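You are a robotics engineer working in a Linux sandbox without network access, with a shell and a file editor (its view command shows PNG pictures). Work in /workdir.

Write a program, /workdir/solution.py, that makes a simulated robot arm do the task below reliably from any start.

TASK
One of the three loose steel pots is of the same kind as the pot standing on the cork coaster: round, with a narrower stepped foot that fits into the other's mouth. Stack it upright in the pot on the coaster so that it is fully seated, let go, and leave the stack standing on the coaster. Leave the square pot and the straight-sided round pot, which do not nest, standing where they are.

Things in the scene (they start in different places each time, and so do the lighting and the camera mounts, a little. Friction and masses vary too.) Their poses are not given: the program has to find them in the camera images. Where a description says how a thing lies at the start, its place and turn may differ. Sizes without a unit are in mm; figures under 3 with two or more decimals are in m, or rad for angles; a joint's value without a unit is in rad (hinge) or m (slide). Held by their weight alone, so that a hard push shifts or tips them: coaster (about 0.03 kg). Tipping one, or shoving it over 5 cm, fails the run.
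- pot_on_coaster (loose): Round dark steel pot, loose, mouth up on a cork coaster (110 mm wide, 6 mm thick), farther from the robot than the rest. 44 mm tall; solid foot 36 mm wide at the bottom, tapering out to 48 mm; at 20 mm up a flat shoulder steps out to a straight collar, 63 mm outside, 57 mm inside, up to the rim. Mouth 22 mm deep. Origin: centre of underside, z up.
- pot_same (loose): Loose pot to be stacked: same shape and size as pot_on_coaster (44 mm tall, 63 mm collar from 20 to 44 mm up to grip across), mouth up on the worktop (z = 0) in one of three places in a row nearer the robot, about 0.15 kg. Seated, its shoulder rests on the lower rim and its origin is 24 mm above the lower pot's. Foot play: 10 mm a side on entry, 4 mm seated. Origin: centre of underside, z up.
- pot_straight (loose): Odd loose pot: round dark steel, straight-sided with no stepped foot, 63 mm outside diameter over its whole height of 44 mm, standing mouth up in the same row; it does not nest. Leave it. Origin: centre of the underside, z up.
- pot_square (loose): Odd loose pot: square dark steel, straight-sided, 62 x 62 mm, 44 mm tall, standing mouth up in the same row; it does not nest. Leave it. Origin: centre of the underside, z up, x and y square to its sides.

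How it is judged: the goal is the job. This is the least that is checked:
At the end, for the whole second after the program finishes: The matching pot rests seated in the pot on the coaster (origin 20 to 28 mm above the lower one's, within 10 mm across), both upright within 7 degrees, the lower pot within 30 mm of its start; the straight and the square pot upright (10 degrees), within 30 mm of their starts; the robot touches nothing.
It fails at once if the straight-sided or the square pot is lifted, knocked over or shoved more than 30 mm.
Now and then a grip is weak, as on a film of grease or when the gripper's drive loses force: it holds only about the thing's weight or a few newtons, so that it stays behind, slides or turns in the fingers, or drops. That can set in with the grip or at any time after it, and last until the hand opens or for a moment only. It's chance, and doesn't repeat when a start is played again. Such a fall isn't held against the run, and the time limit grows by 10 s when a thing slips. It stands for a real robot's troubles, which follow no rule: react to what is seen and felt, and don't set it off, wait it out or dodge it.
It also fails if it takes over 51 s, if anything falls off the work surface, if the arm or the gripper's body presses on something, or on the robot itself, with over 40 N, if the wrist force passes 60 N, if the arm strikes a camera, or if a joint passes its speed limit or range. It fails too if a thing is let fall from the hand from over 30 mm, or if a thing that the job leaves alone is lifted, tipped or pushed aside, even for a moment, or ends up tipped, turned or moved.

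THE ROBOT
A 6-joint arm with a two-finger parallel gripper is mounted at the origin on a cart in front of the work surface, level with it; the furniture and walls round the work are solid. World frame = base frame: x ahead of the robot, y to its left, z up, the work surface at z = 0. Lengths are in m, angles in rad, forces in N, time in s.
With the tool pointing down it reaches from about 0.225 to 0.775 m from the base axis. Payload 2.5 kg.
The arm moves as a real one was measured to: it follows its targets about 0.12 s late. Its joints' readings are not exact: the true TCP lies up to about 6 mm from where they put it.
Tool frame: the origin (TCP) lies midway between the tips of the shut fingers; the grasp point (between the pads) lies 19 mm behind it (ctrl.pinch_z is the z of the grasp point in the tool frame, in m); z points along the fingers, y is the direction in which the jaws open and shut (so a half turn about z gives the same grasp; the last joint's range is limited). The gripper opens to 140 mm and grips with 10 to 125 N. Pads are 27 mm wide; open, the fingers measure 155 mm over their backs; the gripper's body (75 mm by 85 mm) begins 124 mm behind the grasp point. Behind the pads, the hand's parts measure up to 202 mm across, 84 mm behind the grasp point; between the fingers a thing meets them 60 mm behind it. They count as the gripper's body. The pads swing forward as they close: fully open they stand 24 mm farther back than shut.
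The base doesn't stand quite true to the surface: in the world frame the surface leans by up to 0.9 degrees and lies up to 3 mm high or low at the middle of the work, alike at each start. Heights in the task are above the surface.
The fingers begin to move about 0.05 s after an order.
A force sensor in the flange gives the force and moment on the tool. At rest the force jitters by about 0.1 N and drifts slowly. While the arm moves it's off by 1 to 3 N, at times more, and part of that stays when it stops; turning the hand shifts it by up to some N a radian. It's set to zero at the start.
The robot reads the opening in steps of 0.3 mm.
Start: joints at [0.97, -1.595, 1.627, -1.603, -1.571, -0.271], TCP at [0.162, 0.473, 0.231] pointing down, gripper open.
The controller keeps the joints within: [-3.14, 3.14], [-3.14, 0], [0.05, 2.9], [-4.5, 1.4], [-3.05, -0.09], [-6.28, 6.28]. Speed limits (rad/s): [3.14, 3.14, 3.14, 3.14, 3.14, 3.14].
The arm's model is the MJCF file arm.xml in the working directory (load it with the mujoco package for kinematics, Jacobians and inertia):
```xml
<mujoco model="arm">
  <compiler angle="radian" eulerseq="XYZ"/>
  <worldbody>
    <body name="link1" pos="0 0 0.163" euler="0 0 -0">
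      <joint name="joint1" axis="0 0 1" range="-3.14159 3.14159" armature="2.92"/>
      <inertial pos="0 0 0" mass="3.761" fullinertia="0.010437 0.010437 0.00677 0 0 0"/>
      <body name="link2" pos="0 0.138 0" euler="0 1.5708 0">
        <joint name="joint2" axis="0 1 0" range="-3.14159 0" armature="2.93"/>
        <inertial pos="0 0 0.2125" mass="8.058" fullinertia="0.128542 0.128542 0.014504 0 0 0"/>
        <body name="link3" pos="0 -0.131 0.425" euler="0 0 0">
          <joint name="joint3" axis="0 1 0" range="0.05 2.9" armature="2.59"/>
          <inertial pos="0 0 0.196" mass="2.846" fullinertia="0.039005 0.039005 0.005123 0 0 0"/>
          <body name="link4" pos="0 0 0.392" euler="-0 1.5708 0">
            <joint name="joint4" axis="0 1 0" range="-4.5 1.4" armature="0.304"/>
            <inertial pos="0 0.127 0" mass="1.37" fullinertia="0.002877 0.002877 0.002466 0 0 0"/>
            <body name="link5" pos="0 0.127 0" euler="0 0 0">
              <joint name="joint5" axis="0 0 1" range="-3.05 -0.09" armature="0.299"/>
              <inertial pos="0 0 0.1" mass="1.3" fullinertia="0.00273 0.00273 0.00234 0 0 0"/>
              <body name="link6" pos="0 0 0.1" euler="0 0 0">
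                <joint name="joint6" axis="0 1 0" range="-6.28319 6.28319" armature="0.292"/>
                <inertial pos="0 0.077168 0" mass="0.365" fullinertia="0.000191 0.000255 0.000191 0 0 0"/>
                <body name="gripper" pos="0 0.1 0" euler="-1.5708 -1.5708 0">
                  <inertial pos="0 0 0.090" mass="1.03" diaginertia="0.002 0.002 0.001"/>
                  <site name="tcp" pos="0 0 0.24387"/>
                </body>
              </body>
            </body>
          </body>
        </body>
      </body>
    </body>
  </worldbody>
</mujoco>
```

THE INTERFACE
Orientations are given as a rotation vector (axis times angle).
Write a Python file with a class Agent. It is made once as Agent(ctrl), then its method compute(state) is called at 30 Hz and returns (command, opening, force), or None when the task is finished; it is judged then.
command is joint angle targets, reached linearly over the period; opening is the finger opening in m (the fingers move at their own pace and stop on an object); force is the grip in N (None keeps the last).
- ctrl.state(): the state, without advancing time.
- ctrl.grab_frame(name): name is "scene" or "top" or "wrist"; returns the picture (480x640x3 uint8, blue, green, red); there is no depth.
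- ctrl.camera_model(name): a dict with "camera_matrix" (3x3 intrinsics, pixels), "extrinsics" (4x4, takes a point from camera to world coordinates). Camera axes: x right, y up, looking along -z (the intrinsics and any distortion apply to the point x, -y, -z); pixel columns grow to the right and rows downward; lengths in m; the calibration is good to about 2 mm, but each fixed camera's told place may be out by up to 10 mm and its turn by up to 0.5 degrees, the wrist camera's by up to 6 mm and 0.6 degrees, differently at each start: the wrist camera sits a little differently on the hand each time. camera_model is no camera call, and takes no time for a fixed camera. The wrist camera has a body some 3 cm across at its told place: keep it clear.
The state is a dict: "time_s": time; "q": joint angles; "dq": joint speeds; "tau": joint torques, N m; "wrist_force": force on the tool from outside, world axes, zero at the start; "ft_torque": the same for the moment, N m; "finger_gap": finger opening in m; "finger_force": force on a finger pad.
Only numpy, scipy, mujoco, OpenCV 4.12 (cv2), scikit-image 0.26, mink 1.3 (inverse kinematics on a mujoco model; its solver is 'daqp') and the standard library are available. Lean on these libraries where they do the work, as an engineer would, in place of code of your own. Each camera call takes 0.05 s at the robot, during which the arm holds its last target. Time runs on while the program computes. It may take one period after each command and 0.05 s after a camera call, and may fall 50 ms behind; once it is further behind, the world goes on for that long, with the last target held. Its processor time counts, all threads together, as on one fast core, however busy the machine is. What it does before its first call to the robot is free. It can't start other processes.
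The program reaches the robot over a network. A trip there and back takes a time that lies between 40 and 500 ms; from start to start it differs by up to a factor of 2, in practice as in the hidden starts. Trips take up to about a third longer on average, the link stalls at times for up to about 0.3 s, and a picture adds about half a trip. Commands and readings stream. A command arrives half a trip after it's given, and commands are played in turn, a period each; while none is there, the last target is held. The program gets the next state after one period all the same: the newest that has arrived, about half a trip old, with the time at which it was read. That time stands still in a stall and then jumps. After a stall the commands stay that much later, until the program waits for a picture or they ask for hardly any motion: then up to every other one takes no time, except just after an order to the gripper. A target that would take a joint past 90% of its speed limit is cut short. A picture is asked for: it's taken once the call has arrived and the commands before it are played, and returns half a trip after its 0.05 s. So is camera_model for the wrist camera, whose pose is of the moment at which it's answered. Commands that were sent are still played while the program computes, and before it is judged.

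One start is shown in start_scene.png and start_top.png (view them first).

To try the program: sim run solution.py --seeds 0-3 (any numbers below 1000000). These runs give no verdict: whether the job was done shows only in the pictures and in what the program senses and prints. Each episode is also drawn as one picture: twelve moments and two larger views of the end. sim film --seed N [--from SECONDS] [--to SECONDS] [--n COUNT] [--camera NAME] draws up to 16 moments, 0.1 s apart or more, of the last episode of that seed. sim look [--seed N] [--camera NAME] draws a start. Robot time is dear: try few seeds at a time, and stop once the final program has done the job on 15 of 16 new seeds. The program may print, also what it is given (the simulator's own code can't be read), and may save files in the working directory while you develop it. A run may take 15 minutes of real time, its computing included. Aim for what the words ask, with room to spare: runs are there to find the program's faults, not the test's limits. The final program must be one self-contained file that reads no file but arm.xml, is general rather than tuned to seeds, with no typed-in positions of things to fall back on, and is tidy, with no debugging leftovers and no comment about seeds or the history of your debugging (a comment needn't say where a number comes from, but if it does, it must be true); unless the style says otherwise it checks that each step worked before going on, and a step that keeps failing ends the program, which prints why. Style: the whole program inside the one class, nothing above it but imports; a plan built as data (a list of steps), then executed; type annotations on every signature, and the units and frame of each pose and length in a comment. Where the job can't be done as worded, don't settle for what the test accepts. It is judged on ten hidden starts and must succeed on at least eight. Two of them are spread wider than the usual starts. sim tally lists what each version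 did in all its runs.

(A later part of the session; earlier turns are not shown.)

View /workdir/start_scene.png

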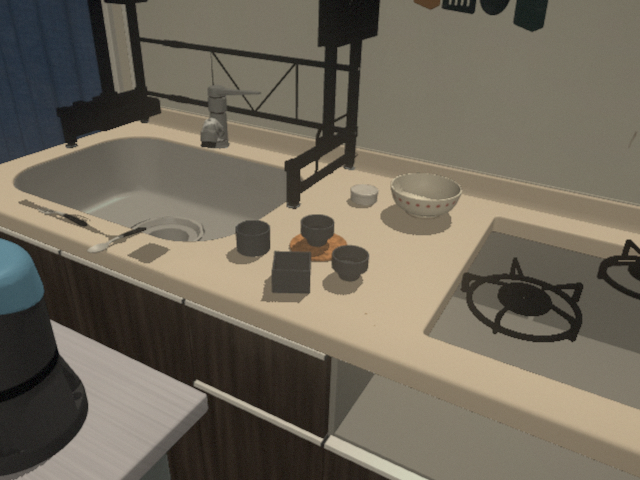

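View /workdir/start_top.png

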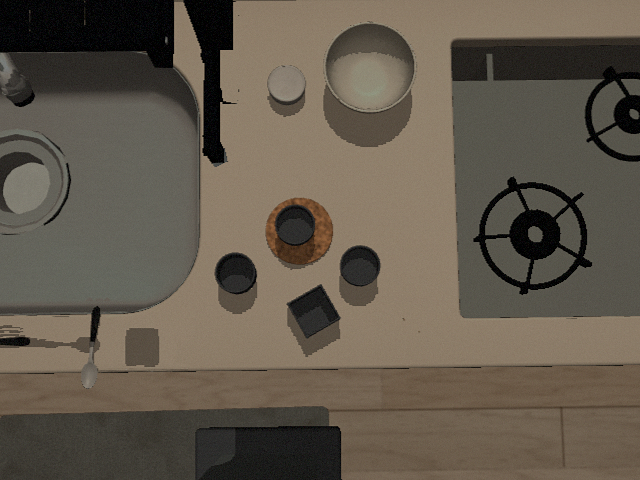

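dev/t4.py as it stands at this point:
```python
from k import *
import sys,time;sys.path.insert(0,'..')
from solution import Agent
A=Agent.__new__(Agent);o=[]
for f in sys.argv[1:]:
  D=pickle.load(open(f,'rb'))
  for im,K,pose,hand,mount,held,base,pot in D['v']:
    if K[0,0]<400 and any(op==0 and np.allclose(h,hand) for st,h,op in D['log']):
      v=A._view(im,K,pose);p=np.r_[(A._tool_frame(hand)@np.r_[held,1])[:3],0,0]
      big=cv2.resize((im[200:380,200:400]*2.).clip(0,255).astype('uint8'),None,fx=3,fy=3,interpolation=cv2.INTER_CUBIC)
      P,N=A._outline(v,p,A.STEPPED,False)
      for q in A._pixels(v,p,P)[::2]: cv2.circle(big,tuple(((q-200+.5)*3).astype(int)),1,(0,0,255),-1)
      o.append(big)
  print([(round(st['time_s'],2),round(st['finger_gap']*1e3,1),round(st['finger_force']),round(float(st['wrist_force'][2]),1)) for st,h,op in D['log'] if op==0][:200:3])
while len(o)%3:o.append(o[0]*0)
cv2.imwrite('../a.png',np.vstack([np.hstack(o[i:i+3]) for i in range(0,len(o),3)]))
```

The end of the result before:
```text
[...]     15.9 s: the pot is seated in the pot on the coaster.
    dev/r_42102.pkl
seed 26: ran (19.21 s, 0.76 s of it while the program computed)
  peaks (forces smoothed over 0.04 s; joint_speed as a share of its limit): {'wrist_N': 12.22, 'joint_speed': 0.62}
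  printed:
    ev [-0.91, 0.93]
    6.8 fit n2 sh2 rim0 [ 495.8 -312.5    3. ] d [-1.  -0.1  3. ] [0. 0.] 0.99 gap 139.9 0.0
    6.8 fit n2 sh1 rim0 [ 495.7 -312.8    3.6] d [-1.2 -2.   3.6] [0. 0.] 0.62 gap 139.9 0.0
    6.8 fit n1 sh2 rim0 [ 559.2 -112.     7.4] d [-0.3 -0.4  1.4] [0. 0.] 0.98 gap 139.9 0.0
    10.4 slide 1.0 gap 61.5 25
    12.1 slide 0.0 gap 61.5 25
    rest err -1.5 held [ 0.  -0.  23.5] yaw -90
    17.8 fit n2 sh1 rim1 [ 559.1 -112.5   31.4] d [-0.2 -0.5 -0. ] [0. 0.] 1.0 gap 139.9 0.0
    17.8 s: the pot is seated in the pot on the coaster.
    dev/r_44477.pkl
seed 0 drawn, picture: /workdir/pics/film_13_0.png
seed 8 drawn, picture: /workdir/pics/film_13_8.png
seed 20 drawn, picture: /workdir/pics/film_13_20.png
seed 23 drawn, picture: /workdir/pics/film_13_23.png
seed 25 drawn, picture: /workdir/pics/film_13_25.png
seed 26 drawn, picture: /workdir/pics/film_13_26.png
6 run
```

```bash
cd /workdir; cat > dev/inj.txt <<'E'
    inj=None
    def _command(s,hand):
        q,op,f=super()._command(hand)
        if s.inj is None and s._holding():
            d=s._apart(hand,s.base)
            if {'lift':hand[2]>.028,'mid':d<.13,'edge':d<.075,'rim':d<.03,'seat':d<.004 and hand[2]<.075}[MODE]: s.inj=7
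        if s.inj: s.inj-=1;op=.075
        return q,op,f
E
i=40; for m in lift mid edge rim seat; do (cat solution.py dev/wrap.txt dev/inj.txt; echo "MODE='$m'") > inject.py; echo == $m; sim run inject.py --seeds $i; i=$((i+1)); done
```

View /workdir/pics/film_13_8.png

```text
== lift
seed 40: ran (28.52 s, 0.84 s of it while the program computed)
  peaks (forces smoothed over 0.04 s; joint_speed as a share of its limit): {'wrist_N': 12.51, 'joint_speed': 0.59}
  printed:
    ev [0.92, -0.39]
    6.0 fit n2 sh2 rim0 [ 474.8 -117.8    0.1] d [-0.7  0.3  0.1] [0. 0.] 0.98 gap 139.9 0.0
    6.0 fit n2 sh1 rim0 [ 474.7 -118.     0.6] d [-0.9 -1.6  0.6] [0. 0.] 0.66 gap 139.9 0.0
    6.0 fit n1 sh2 rim0 [ 616.8 -157.1    8. ] d [-0.6 -0.7  2. ] [0. 0.] 0.99 gap 139.9 0.0
    8.8 s: step 'lift the pot' failed: the pot slipped out of the fingers
    12.1 fit n1 sh2 rim0 [ 440.3 -118.6    0.1] d [-2.6  0.9 -0. ] [0. 0.] 0.99 gap 139.9 0.0
    15.9 fit n2 sh2 rim0 [ 440.7 -118.2   -0.1] d [ 0.4 -0.2 -0.2] [ 0.1 -0.9] 0.97 gap 139.9 0.0
    15.9 fit n2 sh2 rim0 [ 440.7 -118.2   -0.1] d [-0.  0. -0.] [ 0.1 -0.9] 0.97 gap 139.9 0.0
    15.9 fit n1 sh2 rim0 [ 616.7 -157.2    8.7] d [-0.   0.1  0.7] [0. 0.] 0.97 gap 139.9 0.0
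    19.5 slide 1.5 gap 60.7 25
    21.1 slide 0.0 gap 60.7 25
    rest err -1.9 held [-0.  -0.4 24. ] yaw -90
    27.1 fit n2 sh1 rim1 [ 616.  -157.5   32.4] d [-0.6 -0.1 -0.2] [0. 0.] 1.0 gap 139.9 0.0
    27.1 s: the pot is seated in the pot on the coaster.
    dev/r_49363.pkl
seed 40 drawn, picture: /workdir/pics/film_14_40.png
1 run
== mid
seed 41: ran (42.96 s, 1.32 s of it while the program computed)
  peaks (forces smoothed over 0.04 s; joint_speed as a share of its limit): {'wrist_N': 15.96, 'joint_speed': 0.52}
  printed:
    ev [0.82, -0.92]
    6.0 fit n2 sh2 rim0 [559.5  -4.8  -0.9] d [-0.5  0.3 -0.9] [0. 0.] 0.97 gap 139.9 0.0
    6.0 fit n2 sh1 rim0 [559.4  -5.5   0.3] d [-0.7 -1.1  0.3] [0. 0.] 0.64 gap 139.9 0.0
    6.0 fit n1 sh2 rim0 [ 654.4 -132.2    7.9] d [-0.6  0.2  1.9] [0. 0.] 0.98 gap 139.9 0.0
    9.1 s: step 'lift the pot' failed: the pot slipped out of the fingers
    12.1 fit n1 sh2 rim0 [562.2  -7.6  -0.6] d [ 0.1 -0.   0.2] [0. 0.] 1.0 gap 139.9 0.0
    15.8 fit n2 sh2 rim0 [562.2  -7.2  -0.6] d [0.3 0.2 0. ] [ 0.7 -0.3] 0.98 gap 139.9 0.0
    15.8 fit n2 sh2 rim0 [562.2  -7.2  -0.6] d [0. 0. 0.] [ 0.7 -0.4] 0.98 gap 139.9 0.0
    15.8 fit n1 sh2 rim0 [ 654.4 -132.3    8.2] d [ 0.2 -0.3  0.3] [0. 0.] 1.0 gap 139.9 0.0
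    19.6 slide 2.5 gap 60.2 26
    20.1 s: step 'carry it over the coaster' failed: the pot slipped out of the fingers
    30.1 fit n2 sh2 rim0 [580.5 -34.7  -0.2] d [ 0.1  0.1 -0.2] [ 0.4 -0.6] 0.99 gap 139.9 0.0
    30.1 fit n2 sh2 rim0 [580.5 -34.7  -0.2] d [-0.  0.  0.] [ 0.4 -0.6] 0.99 gap 139.9 0.0
    30.1 fit n1 sh2 rim0 [ 654.8 -132.3    8.1] d [-0.1 -0.1 -0.1] [0. 0.] 1.0 gap 139.9 0.0
    33.9 slide 2.5 gap 62.5 25
    35.2 slide 0.0 gap 62.5 25
    rest err -2.4 held [-0.3 -0.2 25. ] yaw -110
    41.5 fit n2 sh1 rim1 [ 653.5 -132.9   32.9] d [-1.1 -0.9  0.9] [0. 0.] 1.0 gap 139.9 0.0
    41.5 s: the pot is seated in the pot on the coaster.
    dev/r_52174.pkl
seed 41 drawn, picture: /workdir/pics/film_15_41.png
1 run
== edge
seed 42: ran (34.38 s, 1.14 s of it while the program computed)
  peaks (forces smoothed over 0.04 s; joint_speed as a share of its limit): {'wrist_N': 12.63, 'joint_speed': 0.66}
  printed:
    ev [0.92, -0.93]
    5.9 fit n2 sh2 rim0 [425.5 -76.9  -0.9] d [ 0.3  0.2 -0.9] [0. 0.] 0.95 gap 139.9 0.0
    5.9 fit n2 sh1 rim0 [425.5 -76.6  -1.4] d [-0.5 -0.3 -1.4] [0. 0.] 0.66 gap 139.9 0.0
    5.9 fit n1 sh2 rim0 [ 605.1 -131.     8.5] d [ 0.2 -0.4  2.5] [0. 0.] 0.98 gap 139.9 0.0
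    9.6 slide 0.0 gap 61.7 25
    10.5 s: step 'carry it over the coaster' failed: the pot slipped out of the fingers
    14.2 fit n2 sh1 rim1 [ 607.4 -135.1   33.8] d [-1.  -3.3  1.3] [0. 0.] 0.0 gap 139.9 0.0
    22.6 fit n2 sh2 rim0 [ 544.4 -109.7    6.3] d [6.6 0.3 6.3] [ -1.9 -13.2] 0.94 gap 139.9 0.0
    22.6 fit n2 sh2 rim0 [ 544.4 -109.7    6.4] d [-0.  -0.1  0. ] [ -1.9 -13.1] 0.94 gap 139.9 0.0
    26.5 slide -4.0 gap 61.2 25
    27.5 slide 5.0 gap 61.2 25
    rest err 1.2 held [-0.   0.2 23.5] yaw -190
    32.9 fit n2 sh1 rim1 [ 605.6 -130.7   31.7] d [-0.3  0.8 -0.8] [0. 0.] 0.99 gap 139.9 0.0
    32.9 s: the pot is seated in the pot on the coaster.
    dev/r_48801.pkl
seed 42 drawn, picture: /workdir/pics/film_16_42.png
1 run
== rim
seed 43: ran (16.12 s, 0.71 s of it while the program computed)
  peaks (forces smoothed over 0.04 s; joint_speed as a share of its limit): {'wrist_N': 6.95, 'joint_speed': 0.57}
  printed:
    ev [-0.89, 0.91]
    6.1 fit n2 sh2 rim0 [435.2  -5.2  -1.8] d [-0.1  0.6 -1.8] [0. 0.] 0.96 gap 139.9 0.0
    6.1 fit n2 sh1 rim0 [435.2  -5.1  -2.1] d [-0.8 -0.1 -2.1] [0. 0.] 0.65 gap 139.9 0.0
    6.1 fit n1 sh2 rim0 [ 556.3 -221.2    9.2] d [-0.6 -0.7  3.2] [0. 0.] 0.94 gap 139.9 0.0
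    9.9 slide 0.0 gap 60.7 25
    11.2 s: step 'carry it over the coaster' failed: the pot slipped out of the fingers
    14.7 fit n2 sh1 rim1 [ 553.  -216.4   32. ] d [-1.5  3.2 -1.2] [0. 0.] 0.95 gap 139.9 0.0
    14.7 s: the pot is seated in the pot on the coaster.
    dev/r_44947.pkl
seed 43 drawn, picture: /workdir/pics/film_17_43.png
1 run
== seat
seed 44: ran (35.52 s, 0.72 s of it while the program computed)
  peaks (forces smoothed over 0.04 s; joint_speed as a share of its limit): {'wrist_N': 50.7, 'joint_speed': 0.6}
  printed:
    ev [0.92, -0.92]
    6.2 fit n2 sh2 rim0 [ 467.6 -196.2    1.7] d [ 0.7 -0.4  1.7] [0. 0.] 1.0 gap 139.9 0.0
    6.2 fit n2 sh1 rim0 [ 467.6 -196.6    2.5] d [-0.1 -2.3  2.5] [0. 0.] 0.63 gap 139.9 0.0
    6.2 fit n1 sh2 rim0 [ 598.9 -127.9    8.5] d [ 0.9 -0.3  2.5] [0. 0.] 1.0 gap 139.9 0.0
    9.8 slide 2.0 gap 61.7 25
    11.1 slide 0.0 gap 61.7 25
    11.9 s: step 'seat it' failed: the pot slipped out of the fingers
    rest err 11.4 held [ 0.  -0.  24.5] yaw -90
    19.4 fit n1 sh2 rim0 [ 467.  -196.9    1.5] d [-0.1 -0.3 -0.2] [0. 0.] 1.0 gap 139.9 0.0
    23.5 fit n2 sh2 rim0 [ 467.2 -196.5    1.5] d [0.7 0.  0. ] [ 0.5 -0.7] 0.99 gap 139.9 0.0
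    23.5 fit n2 sh2 rim0 [ 467.1 -196.5    1.5] d [-0. -0. -0.] [ 0.4 -0.6] 0.99 gap 139.9 0.0
    23.5 fit n1 sh2 rim0 [ 598.5 -127.7    7.9] d [ 0.  -0.2 -0.6] [0. 0.] 1.0 gap 139.9 0.0
    27.0 slide 3.0 gap 62.0 25
    28.3 slide -0.5 gap 62.0 25
    rest err -2.4 held [-0.2 -0.3 25. ] yaw -90
    34.1 fit n2 sh1 rim1 [ 597.4 -128.5   32.4] d [-0.5 -1.2  0.5] [0. 0.] 1.0 gap 139.9 0.0
    34.1 s: the pot is seated in the pot on the coaster.
    dev/r_48491.pkl
seed 44 drawn, picture: /workdir/pics/film_18_44.png
1 run
```

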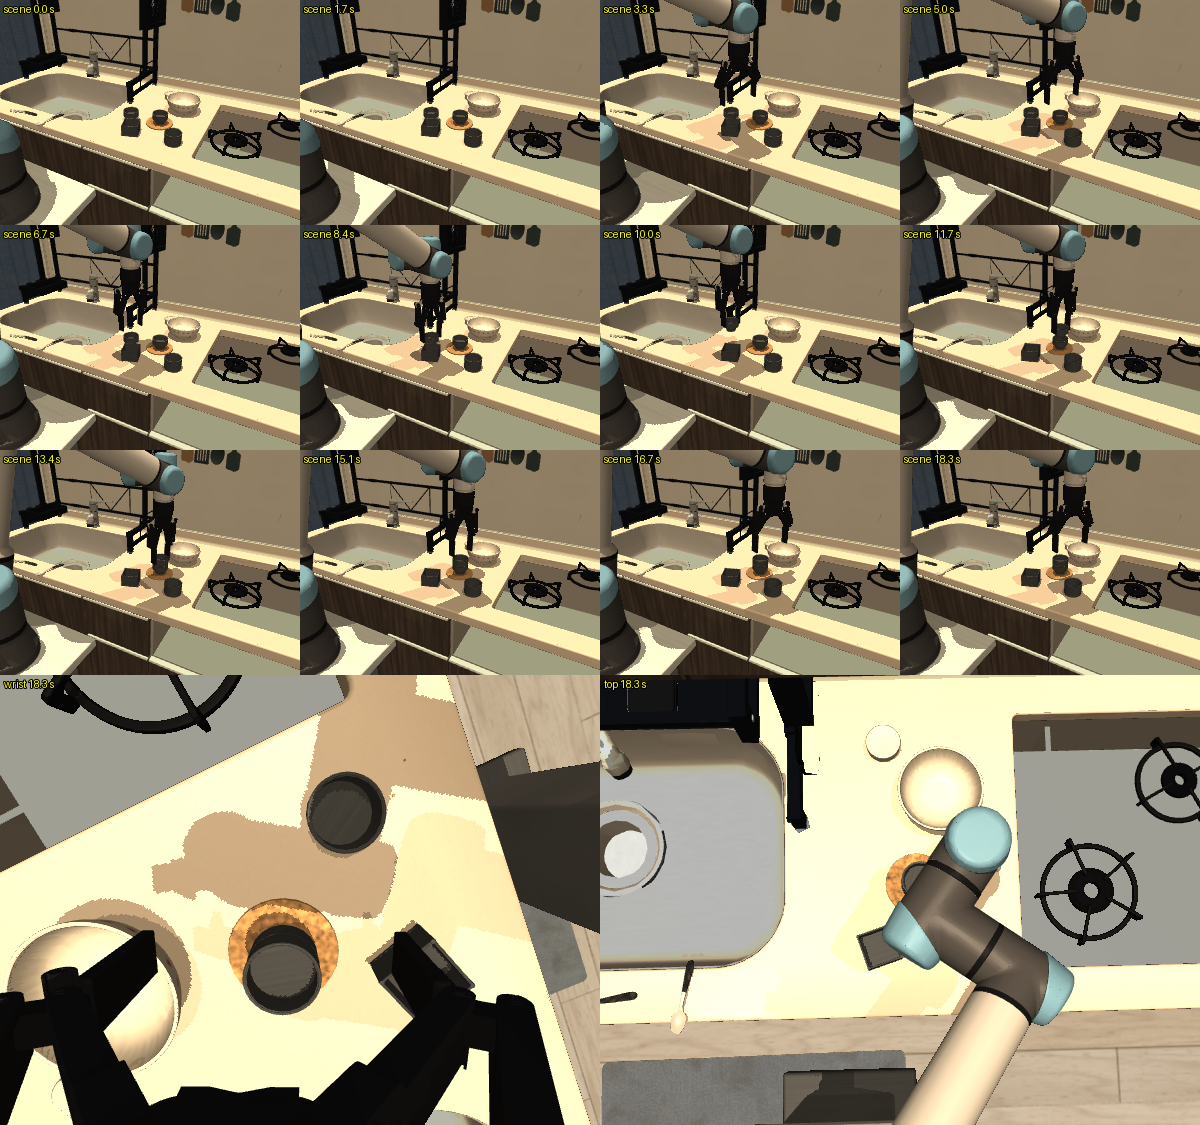

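```bash
cd /workdir/dev; sed -i 's/P,N=A/P,N,_=A/' t4.py; python t4.py r_48801.pkl r_52174.pkl | cut -c1-900
```

View /workdir/a.png

View /workdir/pics/film_16_42.png

```text
[(8.13, 84.0, 0, 0.9), (8.22, 84.0, 0, 0.7), (8.32, 67.8, 0, 0.5), (8.43, 62.0, 25, 5.7), (8.53, 62.0, 25, 5.7), (8.63, 61.7, 25, 0.2), (8.73, 61.7, 25, -1.9), (8.83, 61.7, 25, -2.5), (8.93, 61.7, 25, -2.3), (9.03, 61.7, 25, -1.1), (9.13, 61.7, 25, -0.9), (9.23, 61.7, 25, -1.1), (9.33, 61.7, 25, -1.3), (9.43, 61.7, 25, -0.7), (9.53, 61.7, 25, -1.5), (9.63, 61.7, 25, -1.6), (9.88, 61.7, 25, -1.6), (9.97, 61.7, 25, -1.8), (10.07, 61.7, 25, -2.0), (10.18, 61.7, 25, -0.7), (10.27, 61.7, 25, -1.1), (10.37, 61.7, 25, -1.7), (10.47, 66.0, 0, -1.4), (10.57, 75.0, 0, -0.3), (10.67, 75.0, 0, 0.0), (10.78, 52.7, 0, -0.5), (10.87, 29.7, 0, 0.7), (10.97, 2.6, 0, 0.5), (11.07, 0.0, 0, -0.0), (11.17, 0.0, 0, -1.1), (11.28, 0.0, 0, 0.1), (25.08, 84.0, 0, -0.3), (25.18, 74.2, 0, -0.4), (25.27, 61.2, 25, 3.8), (25.38, 61.2, 25, 3.9), (25.48, 61.2, 25, 2.5), (25.58, 61.2, 25, -2.2), (25.68, 61.2, 25, -2.1)
[(8.26, 84.0, 0, 0.2), (8.37, 84.0, 0, 0.1), (8.46, 67.8, 0, -0.1), (8.57, 60.2, 26, 2.3), (8.67, 60.2, 26, 2.5), (8.77, 60.2, 26, -0.9), (8.87, 60.7, 14, -1.5), (8.96, 60.7, 13, -1.3), (9.07, 60.7, 7, -1.1), (9.16, 26.8, 0, 0.2), (9.27, 0.0, 0, 1.5), (9.36, 0.0, 0, 0.1), (9.47, 0.0, 0, -0.4), (9.57, 0.0, 0, -0.4), (9.67, 0.0, 0, -0.6), (9.77, 0.0, 0, -1.1), (18.1, 84.0, 0, 0.7), (18.2, 84.0, 0, 0.7), (18.31, 63.9, 0, 0.5), (18.4, 60.2, 26, 2.9), (18.5, 60.2, 26, 2.9), (18.6, 60.2, 26, -0.5), (18.7, 60.2, 26, -3.1), (18.81, 60.2, 26, -2.2), (18.9, 60.2, 26, -2.7), (19.01, 60.2, 26, -2.0), (19.11, 60.2, 26, -2.0), (19.2, 60.2, 26, -1.6), (19.31, 60.2, 26, -1.6), (19.41, 60.2, 26, -1.4), (19.51, 60.2, 26, -2.2), (19.77, 60.2, 26, -2.2), (19.85, 60.2, 26, -2.2), (19.97, 60.2, 26, -1.6), (20.07, 60.2, 26, -2.0), (20.17, 74.7, 0, -0.6), (20.26, 75.0, 0, 0.6), (20.37, 65.2, 0, -0.3), (20.46, 4
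```

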